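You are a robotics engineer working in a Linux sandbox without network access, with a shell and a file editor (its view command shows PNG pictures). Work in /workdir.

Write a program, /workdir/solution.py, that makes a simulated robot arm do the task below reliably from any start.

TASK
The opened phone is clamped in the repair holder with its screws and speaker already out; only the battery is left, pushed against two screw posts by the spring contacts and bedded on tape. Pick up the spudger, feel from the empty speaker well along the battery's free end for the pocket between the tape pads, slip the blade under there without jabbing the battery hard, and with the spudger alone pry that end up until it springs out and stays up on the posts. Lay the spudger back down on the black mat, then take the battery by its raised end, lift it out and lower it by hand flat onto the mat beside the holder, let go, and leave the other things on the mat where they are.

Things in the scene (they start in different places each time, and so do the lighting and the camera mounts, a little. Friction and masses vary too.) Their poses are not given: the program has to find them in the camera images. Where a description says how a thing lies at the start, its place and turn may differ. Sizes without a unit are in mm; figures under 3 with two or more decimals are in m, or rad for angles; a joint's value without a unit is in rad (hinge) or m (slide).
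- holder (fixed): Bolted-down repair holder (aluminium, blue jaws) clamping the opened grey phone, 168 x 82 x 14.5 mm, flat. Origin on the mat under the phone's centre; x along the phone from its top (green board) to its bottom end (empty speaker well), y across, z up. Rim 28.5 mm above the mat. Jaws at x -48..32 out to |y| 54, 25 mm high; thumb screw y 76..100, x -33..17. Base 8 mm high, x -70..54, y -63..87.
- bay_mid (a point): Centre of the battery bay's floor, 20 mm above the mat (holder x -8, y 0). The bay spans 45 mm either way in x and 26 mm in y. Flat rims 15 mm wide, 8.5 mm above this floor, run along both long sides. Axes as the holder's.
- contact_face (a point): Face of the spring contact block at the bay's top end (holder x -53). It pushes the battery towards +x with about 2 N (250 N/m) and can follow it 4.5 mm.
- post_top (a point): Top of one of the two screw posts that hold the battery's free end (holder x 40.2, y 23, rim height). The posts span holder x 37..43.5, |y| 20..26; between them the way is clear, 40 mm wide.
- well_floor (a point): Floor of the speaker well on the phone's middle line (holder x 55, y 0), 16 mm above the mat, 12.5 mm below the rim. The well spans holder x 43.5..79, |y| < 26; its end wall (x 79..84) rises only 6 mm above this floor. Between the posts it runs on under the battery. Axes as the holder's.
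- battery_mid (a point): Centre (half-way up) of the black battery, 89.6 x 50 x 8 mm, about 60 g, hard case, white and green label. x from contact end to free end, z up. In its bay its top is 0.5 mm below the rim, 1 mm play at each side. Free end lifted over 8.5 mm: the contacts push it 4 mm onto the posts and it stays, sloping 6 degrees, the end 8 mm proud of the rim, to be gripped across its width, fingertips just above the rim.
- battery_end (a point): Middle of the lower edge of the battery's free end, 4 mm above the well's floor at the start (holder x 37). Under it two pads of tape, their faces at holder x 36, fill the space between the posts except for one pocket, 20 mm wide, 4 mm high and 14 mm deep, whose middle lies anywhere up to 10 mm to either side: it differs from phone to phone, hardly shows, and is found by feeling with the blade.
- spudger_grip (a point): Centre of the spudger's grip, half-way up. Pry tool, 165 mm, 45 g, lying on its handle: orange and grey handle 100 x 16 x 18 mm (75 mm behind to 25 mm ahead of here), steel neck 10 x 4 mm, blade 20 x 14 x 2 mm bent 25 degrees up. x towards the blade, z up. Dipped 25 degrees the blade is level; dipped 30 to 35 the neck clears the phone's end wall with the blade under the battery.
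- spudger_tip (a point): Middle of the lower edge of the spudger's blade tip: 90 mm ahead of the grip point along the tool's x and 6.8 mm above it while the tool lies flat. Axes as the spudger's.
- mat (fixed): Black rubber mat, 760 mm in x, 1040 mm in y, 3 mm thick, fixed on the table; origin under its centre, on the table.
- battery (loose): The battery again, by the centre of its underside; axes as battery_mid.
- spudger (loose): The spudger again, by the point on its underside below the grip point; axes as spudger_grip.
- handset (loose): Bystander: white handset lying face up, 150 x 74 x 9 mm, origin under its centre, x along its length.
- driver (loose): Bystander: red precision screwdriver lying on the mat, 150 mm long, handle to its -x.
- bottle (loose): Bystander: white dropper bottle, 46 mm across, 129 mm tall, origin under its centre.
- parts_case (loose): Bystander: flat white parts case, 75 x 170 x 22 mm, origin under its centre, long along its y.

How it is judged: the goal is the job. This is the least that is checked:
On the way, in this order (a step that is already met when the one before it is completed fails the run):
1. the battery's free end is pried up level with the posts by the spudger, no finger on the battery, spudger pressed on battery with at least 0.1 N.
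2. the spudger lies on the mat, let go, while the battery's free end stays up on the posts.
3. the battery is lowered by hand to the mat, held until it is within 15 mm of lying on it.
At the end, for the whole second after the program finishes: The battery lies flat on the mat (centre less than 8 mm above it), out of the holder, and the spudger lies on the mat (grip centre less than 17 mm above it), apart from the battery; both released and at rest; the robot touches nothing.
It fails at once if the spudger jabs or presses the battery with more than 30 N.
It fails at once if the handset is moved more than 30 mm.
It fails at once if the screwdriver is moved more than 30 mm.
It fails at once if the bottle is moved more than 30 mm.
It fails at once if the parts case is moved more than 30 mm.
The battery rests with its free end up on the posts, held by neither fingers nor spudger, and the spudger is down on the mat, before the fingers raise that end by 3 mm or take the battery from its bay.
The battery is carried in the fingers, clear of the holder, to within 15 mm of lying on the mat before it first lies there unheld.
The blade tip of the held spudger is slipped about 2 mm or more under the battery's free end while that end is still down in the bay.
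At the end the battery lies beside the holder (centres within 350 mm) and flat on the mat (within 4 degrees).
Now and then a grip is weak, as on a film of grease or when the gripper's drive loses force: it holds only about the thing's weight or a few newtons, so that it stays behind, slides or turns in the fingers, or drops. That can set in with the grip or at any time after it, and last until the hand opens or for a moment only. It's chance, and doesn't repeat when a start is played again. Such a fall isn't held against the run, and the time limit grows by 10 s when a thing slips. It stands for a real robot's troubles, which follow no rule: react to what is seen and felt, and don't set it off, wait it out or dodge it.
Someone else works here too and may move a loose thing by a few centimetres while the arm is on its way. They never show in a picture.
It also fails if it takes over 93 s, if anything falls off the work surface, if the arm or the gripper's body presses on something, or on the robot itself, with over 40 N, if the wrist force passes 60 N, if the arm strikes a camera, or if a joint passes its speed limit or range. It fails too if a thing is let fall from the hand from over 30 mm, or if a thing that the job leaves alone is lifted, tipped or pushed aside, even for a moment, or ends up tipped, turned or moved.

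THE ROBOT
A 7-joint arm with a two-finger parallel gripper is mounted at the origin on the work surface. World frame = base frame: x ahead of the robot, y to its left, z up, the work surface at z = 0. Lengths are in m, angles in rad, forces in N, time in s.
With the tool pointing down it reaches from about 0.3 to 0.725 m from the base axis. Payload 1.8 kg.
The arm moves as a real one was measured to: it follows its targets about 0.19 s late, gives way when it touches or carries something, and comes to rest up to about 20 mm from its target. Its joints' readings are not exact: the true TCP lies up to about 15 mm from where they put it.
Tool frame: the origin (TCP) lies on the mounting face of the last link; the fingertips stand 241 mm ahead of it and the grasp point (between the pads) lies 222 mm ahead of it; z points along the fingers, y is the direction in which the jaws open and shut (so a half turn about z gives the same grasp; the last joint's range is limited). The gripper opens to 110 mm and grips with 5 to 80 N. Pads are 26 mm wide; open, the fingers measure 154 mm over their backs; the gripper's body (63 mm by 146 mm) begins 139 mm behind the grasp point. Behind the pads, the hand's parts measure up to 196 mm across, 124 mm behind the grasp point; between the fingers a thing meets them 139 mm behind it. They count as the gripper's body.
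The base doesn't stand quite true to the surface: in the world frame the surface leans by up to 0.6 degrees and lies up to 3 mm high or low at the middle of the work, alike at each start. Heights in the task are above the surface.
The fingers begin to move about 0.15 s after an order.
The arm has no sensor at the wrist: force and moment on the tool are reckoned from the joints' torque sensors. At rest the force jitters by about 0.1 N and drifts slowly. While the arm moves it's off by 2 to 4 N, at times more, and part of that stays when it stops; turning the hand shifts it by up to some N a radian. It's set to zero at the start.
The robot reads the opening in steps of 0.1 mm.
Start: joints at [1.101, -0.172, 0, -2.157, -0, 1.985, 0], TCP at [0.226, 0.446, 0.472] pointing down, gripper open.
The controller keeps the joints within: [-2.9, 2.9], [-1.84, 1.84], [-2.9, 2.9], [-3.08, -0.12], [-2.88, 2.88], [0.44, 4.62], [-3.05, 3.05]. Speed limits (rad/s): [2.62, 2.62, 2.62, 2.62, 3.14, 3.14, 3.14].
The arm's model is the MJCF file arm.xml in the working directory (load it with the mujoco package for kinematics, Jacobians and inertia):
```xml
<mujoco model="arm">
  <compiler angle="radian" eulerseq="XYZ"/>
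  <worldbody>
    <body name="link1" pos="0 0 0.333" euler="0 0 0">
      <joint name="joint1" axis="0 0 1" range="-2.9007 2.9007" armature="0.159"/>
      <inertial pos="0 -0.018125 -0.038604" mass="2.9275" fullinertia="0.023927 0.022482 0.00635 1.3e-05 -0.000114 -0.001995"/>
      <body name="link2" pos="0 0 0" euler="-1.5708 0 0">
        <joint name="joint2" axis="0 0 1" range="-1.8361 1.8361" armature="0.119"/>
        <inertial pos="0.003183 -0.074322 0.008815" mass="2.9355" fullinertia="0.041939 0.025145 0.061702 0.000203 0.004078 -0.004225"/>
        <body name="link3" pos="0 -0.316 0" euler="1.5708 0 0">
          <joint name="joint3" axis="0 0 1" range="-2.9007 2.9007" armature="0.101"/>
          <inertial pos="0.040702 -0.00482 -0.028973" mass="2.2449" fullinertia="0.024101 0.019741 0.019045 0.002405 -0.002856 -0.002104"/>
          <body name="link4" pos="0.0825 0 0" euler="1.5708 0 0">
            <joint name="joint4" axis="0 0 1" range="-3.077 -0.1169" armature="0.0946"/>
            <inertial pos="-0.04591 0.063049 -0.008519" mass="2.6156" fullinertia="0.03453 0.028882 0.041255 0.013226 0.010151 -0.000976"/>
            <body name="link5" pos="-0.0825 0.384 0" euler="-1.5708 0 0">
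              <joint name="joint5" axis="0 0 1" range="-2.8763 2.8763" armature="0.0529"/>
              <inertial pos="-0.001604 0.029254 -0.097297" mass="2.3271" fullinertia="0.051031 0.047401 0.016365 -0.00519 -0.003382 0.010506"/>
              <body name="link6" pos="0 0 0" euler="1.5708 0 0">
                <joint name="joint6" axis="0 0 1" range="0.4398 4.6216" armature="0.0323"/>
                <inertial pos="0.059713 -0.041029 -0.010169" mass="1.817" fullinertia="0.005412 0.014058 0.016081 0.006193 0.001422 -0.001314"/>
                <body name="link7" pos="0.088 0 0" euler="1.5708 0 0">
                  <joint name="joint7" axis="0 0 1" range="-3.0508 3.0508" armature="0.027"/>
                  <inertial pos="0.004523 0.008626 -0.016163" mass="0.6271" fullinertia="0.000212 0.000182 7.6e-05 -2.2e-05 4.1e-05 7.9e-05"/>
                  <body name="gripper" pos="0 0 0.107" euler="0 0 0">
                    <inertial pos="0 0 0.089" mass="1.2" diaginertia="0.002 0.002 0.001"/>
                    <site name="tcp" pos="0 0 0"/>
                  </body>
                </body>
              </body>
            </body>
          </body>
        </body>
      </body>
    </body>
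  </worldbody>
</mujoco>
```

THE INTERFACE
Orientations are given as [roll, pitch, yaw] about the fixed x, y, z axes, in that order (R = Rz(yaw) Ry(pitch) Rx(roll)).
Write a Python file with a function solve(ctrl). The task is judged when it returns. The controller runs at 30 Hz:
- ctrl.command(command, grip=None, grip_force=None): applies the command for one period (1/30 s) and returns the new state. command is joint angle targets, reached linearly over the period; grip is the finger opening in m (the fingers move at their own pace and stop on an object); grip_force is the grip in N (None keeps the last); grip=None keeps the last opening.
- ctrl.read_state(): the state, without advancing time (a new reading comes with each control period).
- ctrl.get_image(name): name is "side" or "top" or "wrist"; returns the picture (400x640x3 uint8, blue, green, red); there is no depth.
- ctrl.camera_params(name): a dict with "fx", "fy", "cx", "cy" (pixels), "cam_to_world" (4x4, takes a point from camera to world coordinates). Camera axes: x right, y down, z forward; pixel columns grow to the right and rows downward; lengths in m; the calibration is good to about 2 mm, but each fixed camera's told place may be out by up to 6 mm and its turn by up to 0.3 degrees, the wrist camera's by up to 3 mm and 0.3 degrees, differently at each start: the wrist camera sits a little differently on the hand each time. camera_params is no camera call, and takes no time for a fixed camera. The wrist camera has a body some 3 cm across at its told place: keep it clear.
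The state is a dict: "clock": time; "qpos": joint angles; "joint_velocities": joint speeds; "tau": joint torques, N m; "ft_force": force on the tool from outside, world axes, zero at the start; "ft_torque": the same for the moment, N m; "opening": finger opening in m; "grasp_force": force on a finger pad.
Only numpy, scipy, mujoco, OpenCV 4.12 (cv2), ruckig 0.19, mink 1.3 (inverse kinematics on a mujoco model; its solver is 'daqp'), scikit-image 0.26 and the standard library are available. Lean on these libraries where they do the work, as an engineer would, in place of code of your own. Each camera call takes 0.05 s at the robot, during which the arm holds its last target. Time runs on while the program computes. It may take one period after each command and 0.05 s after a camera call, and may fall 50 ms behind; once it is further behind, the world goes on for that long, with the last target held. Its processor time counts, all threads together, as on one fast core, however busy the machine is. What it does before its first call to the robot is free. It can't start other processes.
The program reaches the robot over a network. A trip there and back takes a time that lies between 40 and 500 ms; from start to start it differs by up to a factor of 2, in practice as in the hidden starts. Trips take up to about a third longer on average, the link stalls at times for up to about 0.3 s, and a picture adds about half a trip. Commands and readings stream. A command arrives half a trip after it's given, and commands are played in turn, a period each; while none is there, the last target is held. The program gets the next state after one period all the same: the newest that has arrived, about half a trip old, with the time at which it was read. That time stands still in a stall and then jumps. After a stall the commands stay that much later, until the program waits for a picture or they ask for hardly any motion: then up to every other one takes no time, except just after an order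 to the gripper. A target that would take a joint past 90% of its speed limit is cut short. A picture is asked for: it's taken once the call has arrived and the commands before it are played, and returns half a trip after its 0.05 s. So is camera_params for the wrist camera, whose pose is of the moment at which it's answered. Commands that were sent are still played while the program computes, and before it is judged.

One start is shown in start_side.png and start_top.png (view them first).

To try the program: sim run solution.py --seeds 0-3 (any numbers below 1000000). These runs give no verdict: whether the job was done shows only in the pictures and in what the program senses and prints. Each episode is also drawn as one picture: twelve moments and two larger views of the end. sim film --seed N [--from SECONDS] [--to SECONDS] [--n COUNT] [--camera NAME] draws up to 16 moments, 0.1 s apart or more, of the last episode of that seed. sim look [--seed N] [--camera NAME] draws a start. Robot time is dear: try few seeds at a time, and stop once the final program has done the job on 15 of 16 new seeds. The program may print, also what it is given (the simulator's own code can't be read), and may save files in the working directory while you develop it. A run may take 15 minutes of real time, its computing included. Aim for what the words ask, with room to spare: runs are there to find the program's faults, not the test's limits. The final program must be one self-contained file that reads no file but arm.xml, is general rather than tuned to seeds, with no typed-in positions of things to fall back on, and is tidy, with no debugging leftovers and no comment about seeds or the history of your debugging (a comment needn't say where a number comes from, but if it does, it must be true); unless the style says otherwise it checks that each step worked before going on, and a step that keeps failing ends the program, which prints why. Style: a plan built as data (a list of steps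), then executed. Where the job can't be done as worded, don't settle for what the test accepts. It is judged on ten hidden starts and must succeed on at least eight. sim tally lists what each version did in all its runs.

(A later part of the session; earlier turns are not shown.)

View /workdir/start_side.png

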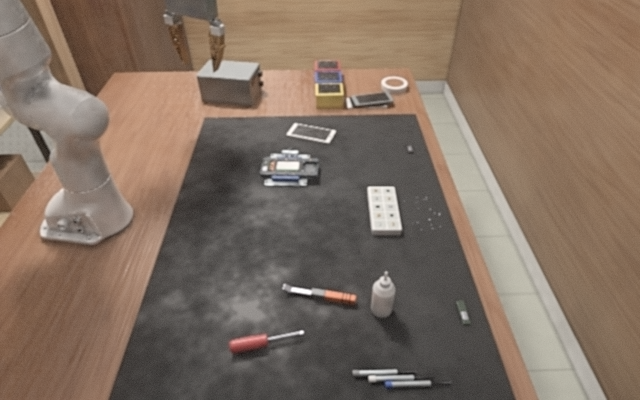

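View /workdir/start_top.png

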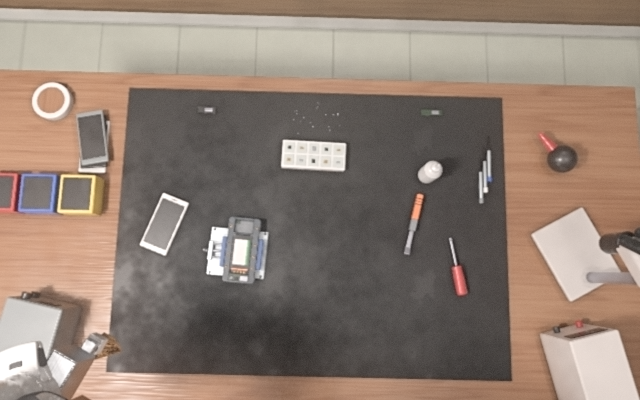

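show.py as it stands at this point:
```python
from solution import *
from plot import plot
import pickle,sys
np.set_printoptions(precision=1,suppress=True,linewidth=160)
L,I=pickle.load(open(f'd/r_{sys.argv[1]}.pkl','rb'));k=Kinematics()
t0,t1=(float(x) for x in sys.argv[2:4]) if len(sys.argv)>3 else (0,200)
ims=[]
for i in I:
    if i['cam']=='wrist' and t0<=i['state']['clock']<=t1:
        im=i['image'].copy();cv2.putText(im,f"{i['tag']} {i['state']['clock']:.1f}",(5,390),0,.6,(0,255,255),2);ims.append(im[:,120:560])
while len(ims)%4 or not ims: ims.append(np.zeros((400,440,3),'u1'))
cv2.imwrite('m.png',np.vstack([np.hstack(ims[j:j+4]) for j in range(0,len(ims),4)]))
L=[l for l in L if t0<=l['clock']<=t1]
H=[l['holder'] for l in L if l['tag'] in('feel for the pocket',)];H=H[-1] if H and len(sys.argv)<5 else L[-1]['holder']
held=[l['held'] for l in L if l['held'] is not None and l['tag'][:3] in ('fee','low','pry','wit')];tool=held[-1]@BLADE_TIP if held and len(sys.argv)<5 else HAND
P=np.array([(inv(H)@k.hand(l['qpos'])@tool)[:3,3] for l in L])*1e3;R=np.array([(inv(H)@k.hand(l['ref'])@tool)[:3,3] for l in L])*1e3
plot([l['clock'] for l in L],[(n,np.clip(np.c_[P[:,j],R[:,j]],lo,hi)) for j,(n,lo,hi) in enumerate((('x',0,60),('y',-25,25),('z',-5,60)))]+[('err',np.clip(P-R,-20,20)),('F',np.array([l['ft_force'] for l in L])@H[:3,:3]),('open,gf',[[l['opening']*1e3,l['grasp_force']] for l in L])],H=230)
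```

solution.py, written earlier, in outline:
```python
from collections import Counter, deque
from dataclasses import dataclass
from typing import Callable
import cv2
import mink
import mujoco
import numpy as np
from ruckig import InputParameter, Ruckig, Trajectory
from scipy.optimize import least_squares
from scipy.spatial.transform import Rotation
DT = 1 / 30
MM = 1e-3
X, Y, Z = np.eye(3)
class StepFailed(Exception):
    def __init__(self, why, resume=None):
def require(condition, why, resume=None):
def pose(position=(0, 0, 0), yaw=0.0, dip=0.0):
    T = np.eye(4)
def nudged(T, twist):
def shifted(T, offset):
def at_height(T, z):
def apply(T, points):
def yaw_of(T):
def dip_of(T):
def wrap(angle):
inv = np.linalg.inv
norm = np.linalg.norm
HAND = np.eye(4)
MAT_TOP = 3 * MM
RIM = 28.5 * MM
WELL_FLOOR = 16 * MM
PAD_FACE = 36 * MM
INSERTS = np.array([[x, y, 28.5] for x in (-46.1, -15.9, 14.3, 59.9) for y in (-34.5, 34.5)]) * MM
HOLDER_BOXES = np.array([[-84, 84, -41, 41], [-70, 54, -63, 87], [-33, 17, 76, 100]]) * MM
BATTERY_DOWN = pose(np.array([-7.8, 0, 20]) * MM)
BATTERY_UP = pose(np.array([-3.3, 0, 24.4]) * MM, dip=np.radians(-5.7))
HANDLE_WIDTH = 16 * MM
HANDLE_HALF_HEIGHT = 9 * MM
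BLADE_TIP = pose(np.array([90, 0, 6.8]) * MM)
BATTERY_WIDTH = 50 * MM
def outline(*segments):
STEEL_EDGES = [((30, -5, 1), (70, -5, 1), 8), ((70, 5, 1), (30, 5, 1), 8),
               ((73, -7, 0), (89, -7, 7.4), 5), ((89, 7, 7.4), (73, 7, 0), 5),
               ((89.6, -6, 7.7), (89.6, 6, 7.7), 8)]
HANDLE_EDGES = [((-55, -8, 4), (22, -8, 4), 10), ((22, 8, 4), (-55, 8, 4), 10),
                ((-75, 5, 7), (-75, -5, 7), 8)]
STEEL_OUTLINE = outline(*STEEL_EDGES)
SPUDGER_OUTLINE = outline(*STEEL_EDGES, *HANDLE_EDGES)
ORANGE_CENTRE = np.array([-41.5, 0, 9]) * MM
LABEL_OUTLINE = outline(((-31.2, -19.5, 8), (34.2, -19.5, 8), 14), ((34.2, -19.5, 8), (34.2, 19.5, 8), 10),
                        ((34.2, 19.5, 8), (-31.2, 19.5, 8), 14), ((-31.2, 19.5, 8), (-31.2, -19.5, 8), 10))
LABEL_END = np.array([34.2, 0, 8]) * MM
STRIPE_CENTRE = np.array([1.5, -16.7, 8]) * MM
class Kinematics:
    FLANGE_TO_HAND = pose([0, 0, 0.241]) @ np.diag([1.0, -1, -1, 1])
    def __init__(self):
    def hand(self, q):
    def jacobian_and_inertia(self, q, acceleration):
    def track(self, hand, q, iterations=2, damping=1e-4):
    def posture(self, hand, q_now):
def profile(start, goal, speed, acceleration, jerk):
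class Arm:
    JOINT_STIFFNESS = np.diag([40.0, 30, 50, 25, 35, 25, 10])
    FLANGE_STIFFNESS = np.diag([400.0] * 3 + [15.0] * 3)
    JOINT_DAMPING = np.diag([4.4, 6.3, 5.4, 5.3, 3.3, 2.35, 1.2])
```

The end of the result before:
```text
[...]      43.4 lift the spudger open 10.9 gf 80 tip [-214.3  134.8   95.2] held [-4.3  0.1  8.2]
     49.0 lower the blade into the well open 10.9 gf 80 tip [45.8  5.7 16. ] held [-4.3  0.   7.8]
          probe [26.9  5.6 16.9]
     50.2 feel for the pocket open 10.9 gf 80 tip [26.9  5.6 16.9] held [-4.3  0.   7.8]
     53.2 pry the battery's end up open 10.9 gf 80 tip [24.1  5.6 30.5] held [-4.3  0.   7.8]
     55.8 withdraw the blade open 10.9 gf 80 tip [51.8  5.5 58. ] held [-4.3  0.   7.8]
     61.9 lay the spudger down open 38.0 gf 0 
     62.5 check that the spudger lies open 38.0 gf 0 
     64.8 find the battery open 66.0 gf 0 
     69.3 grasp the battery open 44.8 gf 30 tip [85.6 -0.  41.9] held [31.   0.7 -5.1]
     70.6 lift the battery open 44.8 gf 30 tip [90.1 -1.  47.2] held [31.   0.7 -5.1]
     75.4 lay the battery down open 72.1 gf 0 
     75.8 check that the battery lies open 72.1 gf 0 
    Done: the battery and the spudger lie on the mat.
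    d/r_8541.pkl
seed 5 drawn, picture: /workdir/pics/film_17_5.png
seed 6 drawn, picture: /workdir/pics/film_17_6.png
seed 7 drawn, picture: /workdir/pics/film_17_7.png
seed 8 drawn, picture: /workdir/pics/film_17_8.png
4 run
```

```bash
cd /workdir; python - <<'E'
import pickle,numpy as np
np.set_printoptions(precision=1,suppress=True,linewidth=160)
for r in('5133','3331','8747'):
    L,I=pickle.load(open(f'd/r_{r}.pkl','rb'));F=np.array([l['ft_force'] for l in L])
    from scipy.ndimage import median_filter
    D=F-median_filter(F,(61,1));n=np.linalg.norm(D,axis=1)
    for i in sorted(np.argsort(-n)[:6]):print(r,round(L[i]['clock'],2),L[i]['tag'],D[i],L[i]['joint_velocities'],L[i]['qpos'])
E
python show.py 8541 19 32;cp p.png p0.png; cp m.png m0.png; python show.py 8541 46 56
```

View /workdir/p0.png

View /workdir/m0.png

View /workdir/m.png

```text
5133 38.41 lay the battery down [-5.2 -0.8 16.3] [-0.  0. -0. -0.  0.  0. -0.] [-0.  -0.  -0.7 -2.7 -0.1  2.5  2.9]
5133 38.45 lay the battery down [-5.6 -0.9 14.9] [ 0. -0. -0.  0.  0. -0. -0.] [-0.  -0.  -0.7 -2.7 -0.1  2.5  2.9]
5133 38.62 lay the battery down [-4.1  0.1 11.9] [ 0.  0.  0.  0.  0.  0. -0.] [-0.  -0.  -0.7 -2.7 -0.1  2.5  2.9]
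5133 38.68 lay the battery down [-4.3 -0.1 11.8] [ 0. -0. -0.  0. -0. -0. -0.] [-0.  -0.  -0.7 -2.7 -0.1  2.5  2.9]
5133 38.72 lay the battery down [-4.3 -0.1 11.8] [ 0. -0. -0.  0.  0.  0.  0.] [-0.  -0.  -0.7 -2.7 -0.1  2.5  2.9]
5133 38.75 lay the battery down [-4.3 -0.1 11.8] [-0.  0.  0. -0. -0. -0. -0.] [-0.  -0.  -0.7 -2.7 -0.1  2.5  2.9]
3331 38.88 lay the battery down [-1.8  0.9 11.7] [-0.  0.  0. -0.  0. -0. -0.] [ 0.4  0.2 -0.8 -2.4  0.2  2.4  2.9]
3331 38.91 lay the battery down [-2.1  1.2 12.1] [-0. -0.  0. -0.  0. -0. -0.] [ 0.4  0.2 -0.8 -2.4  0.2  2.4  2.9]
3331 38.93 lay the battery down [-2.6  1.1 12.6] [-0.  0.  0.  0.  0. -0. -0.] [ 0.4  0.2 -0.8 -2.4  0.2  2.4  2.9]
3331 38.98 lay the battery down [-3.   1.4 13.5] [-0.  0.  0.  0.  0. -0. -0.] [ 0.4  0.2 -0.8 -2.4  0.2  2.4  2.9]
3331 39.08 lay the battery down [-4.1  1.8 17.2] [-0. -0.  0. -0.  0. -0. -0.] [ 0.4  0.2 -0.8 -2.4  0.2  2.4  2.9]
3331 39.11 lay the battery down [-3.8  1.5 12.7] [-0. -0.  0. -0. -0. -0. -0.] [ 0.4  0.2 -0.8 -2.4  0.2  2.4  2.9]
8747 1.2 find the spudger [  3.8 -14.    0.1] [-0.7  0.5 -0.3  0.3  0.2 -0.   0.2] [ 0.4  0.4 -0.5 -1.8  0.3  2.1  0.6]
8747 1.23 find the spudger [  3.  -13.8  -1.8] [-0.6  0.4 -0.2  0.2  0.1 -0.   0.2] [ 0.4  0.5 -0.5 -1.8  0.3  2.1  0.6]
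8747 1.27 find the spudger [  1.6 -10.9  -2.4] [-0.3  0.2 -0.1  0.1  0.1 -0.   0.2] [ 0.4  0.5 -0.5 -1.8  0.3  2.1  0.7]
8747 1.3 find the spudger [ 1.9 -6.1 -1.2] [-0.1  0.1 -0.   0.1  0.1 -0.   0.5] [ 0.4  0.5 -0.5 -1.8  0.3  2.1  0.7]
8747 1.47 find the spudger [ 0.2  6.2 -1.7] [-0.1  0.3 -0.5  0.3  0.2  0.1  1. ] [ 0.4  0.5 -0.5 -1.7  0.3  2.1  0.8]
8747 33.24 find the battery [2.4 4.5 4.2] [ 0.1 -0.2 -0.3 -0.2 -1.7 -1.1 -1.9] [ 0.4  0.4  0.2 -1.8  0.8  2.8 -1.7]
```

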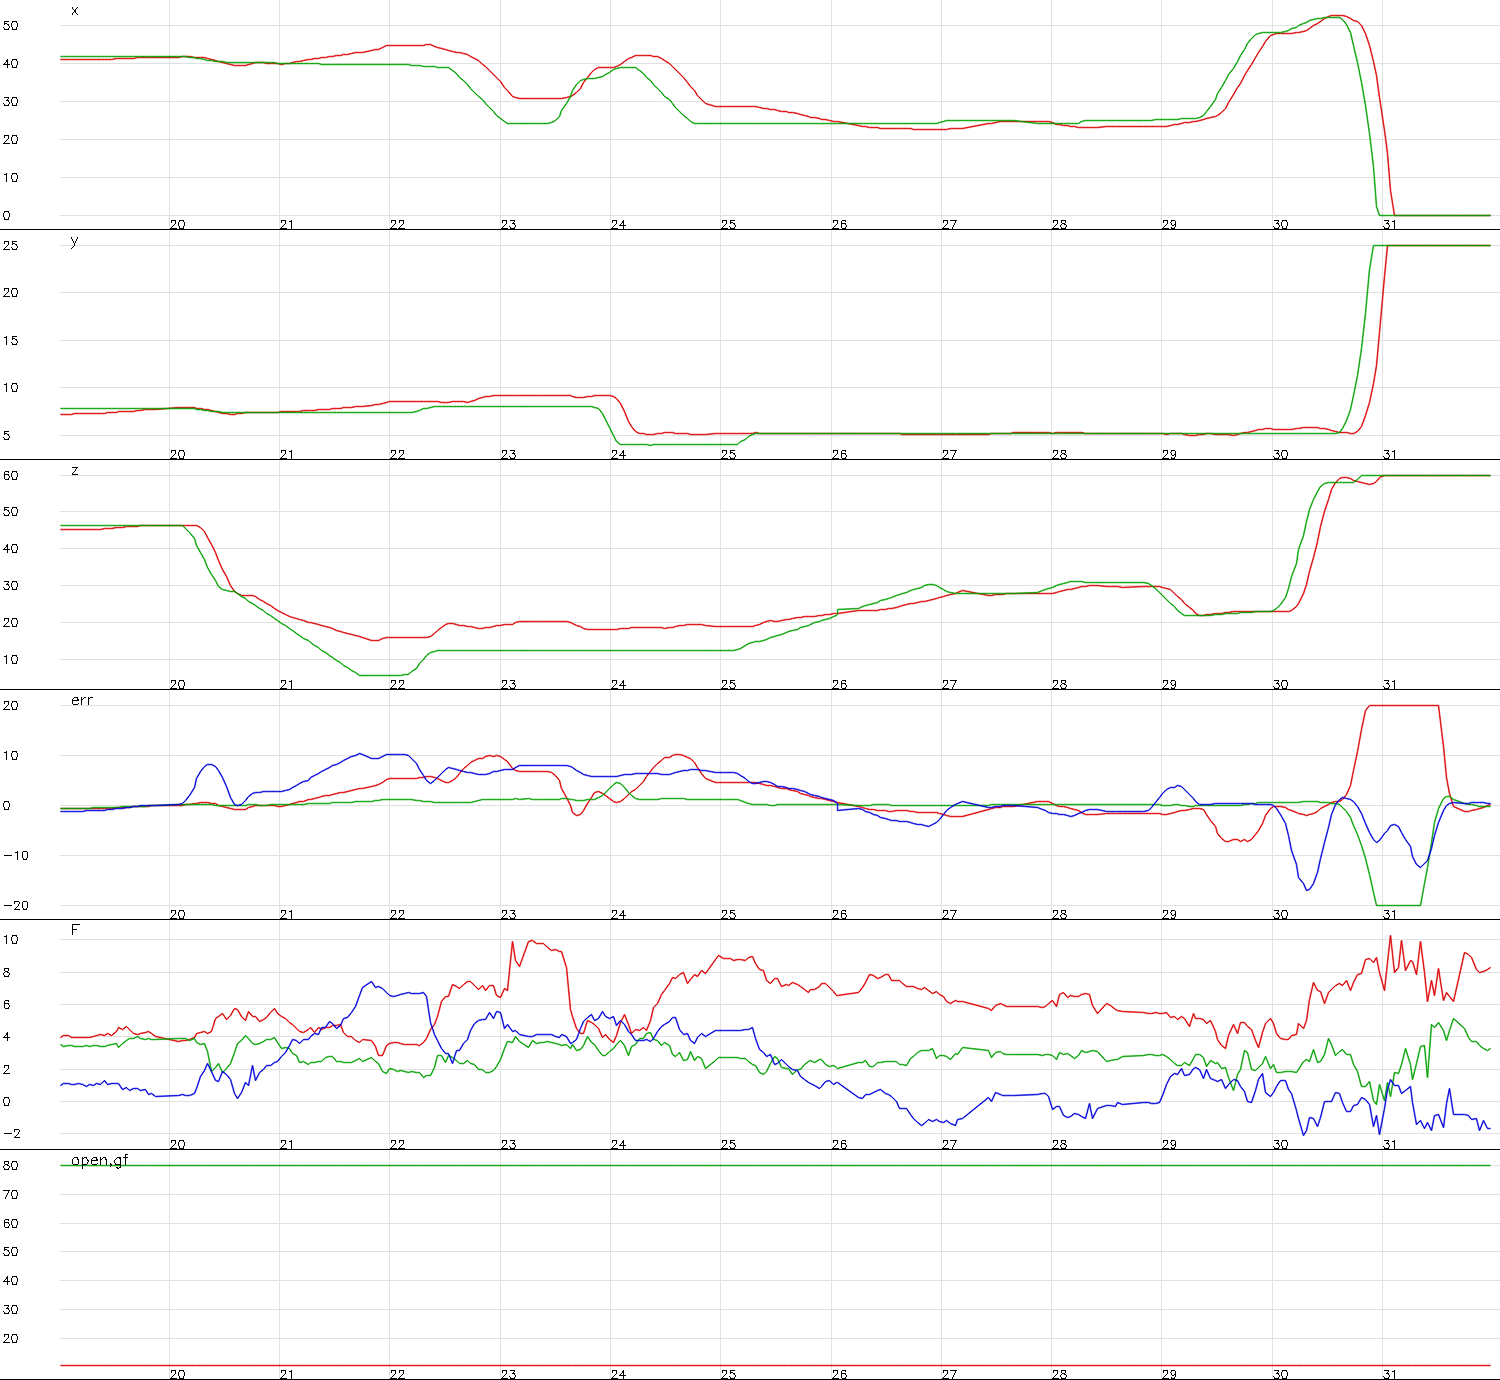

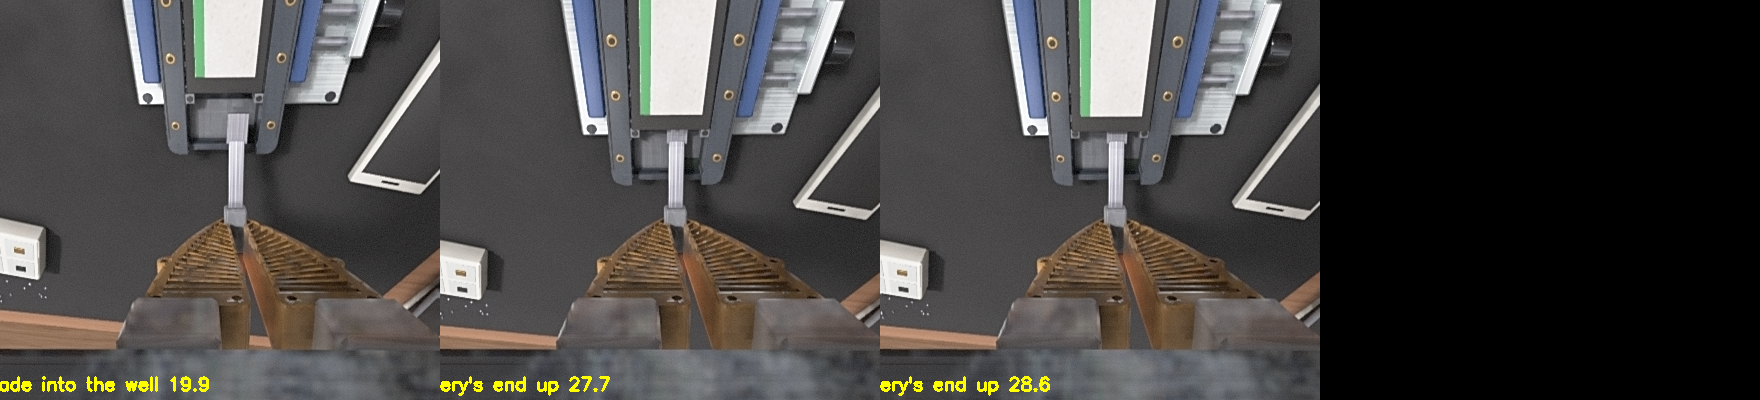

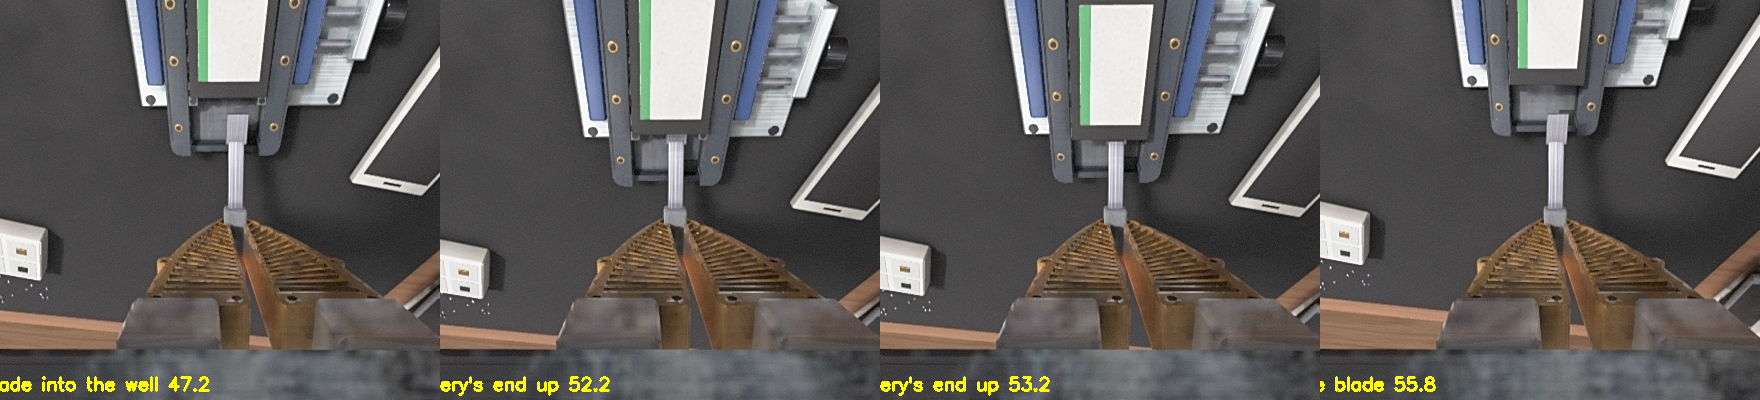

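```bash
cd /workdir; python - <<'E'
from solution import *
import pickle
np.set_printoptions(precision=1,suppress=True,linewidth=160)
k=Kinematics()
for r in('5133','3331','8747','8541','1367'):
    L,I=pickle.load(open(f'd/r_{r}.pkl','rb'));o=[]
    for tag in('grasp the spudger','lay the spudger down','grasp the battery','lay the battery down'):
        l=[x for x in L if x['tag']==tag];P=np.array([k.hand(x['qpos'])[:3,3] for x in l]);i=P[:,2].argmin();o.append((P[i]*1e3,round(l[i]['holder'][2,3]*1e3,1),round((k.hand(l[i]['ref'])[2,3]-P[i,2])*1e3)))
    print(r,*o)
E
python show.py 5133 33 42 h
```

View /workdir/p.png

```text
5133 (array([539.6, 217.6,   5.7]), np.float64(3.0), -6) (array([ 634.2, -154. ,    8.3]), np.float64(1.3), -3) (array([ 471.4, -250.7,   33.1]), np.float64(0.2), -5) (array([ 299.5, -250. ,    3.1]), np.float64(0.2), 0)
3331 (array([423.2, 238.3,   3.8]), np.float64(3.0), -5) (array([ 423.3, -307.3,    5.4]), np.float64(5.9), -6) (array([ 581.7, -215.8,   35.3]), np.float64(4.0), -6) (array([ 423.9, -173.4,    4.3]), np.float64(4.0), 4)
8747 (array([ 653.1, -181.3,    7.8]), np.float64(3.0), -6) (array([399.5, 342.9,   5.9]), np.float64(6.3), -5) (array([569.3, 233.7,  34.8]), np.float64(4.1), -6) (array([616.2,  90.9,   7.7]), np.float64(4.1), -1)
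8541 (array([339.8, 321. ,   1.7]), np.float64(2.7), -7) (array([339.5, 321.8,   2.8]), np.float64(2.7), -3) (array([535.4, 216.9,  32.4]), np.float64(1.3), -7) (array([578.8,  69.5,   5.2]), np.float64(1.3), -5)
1367 (array([ 559.6, -134.4,    5.9]), np.float64(3.0), -6) (array([410.9, 134.1,   4.6]), np.float64(4.1), 2) (array([623.4, 143.9,  35.5]), np.float64(2.4), -7) (array([578.7,   1.5,   8.7]), np.float64(2.4), -4)
```

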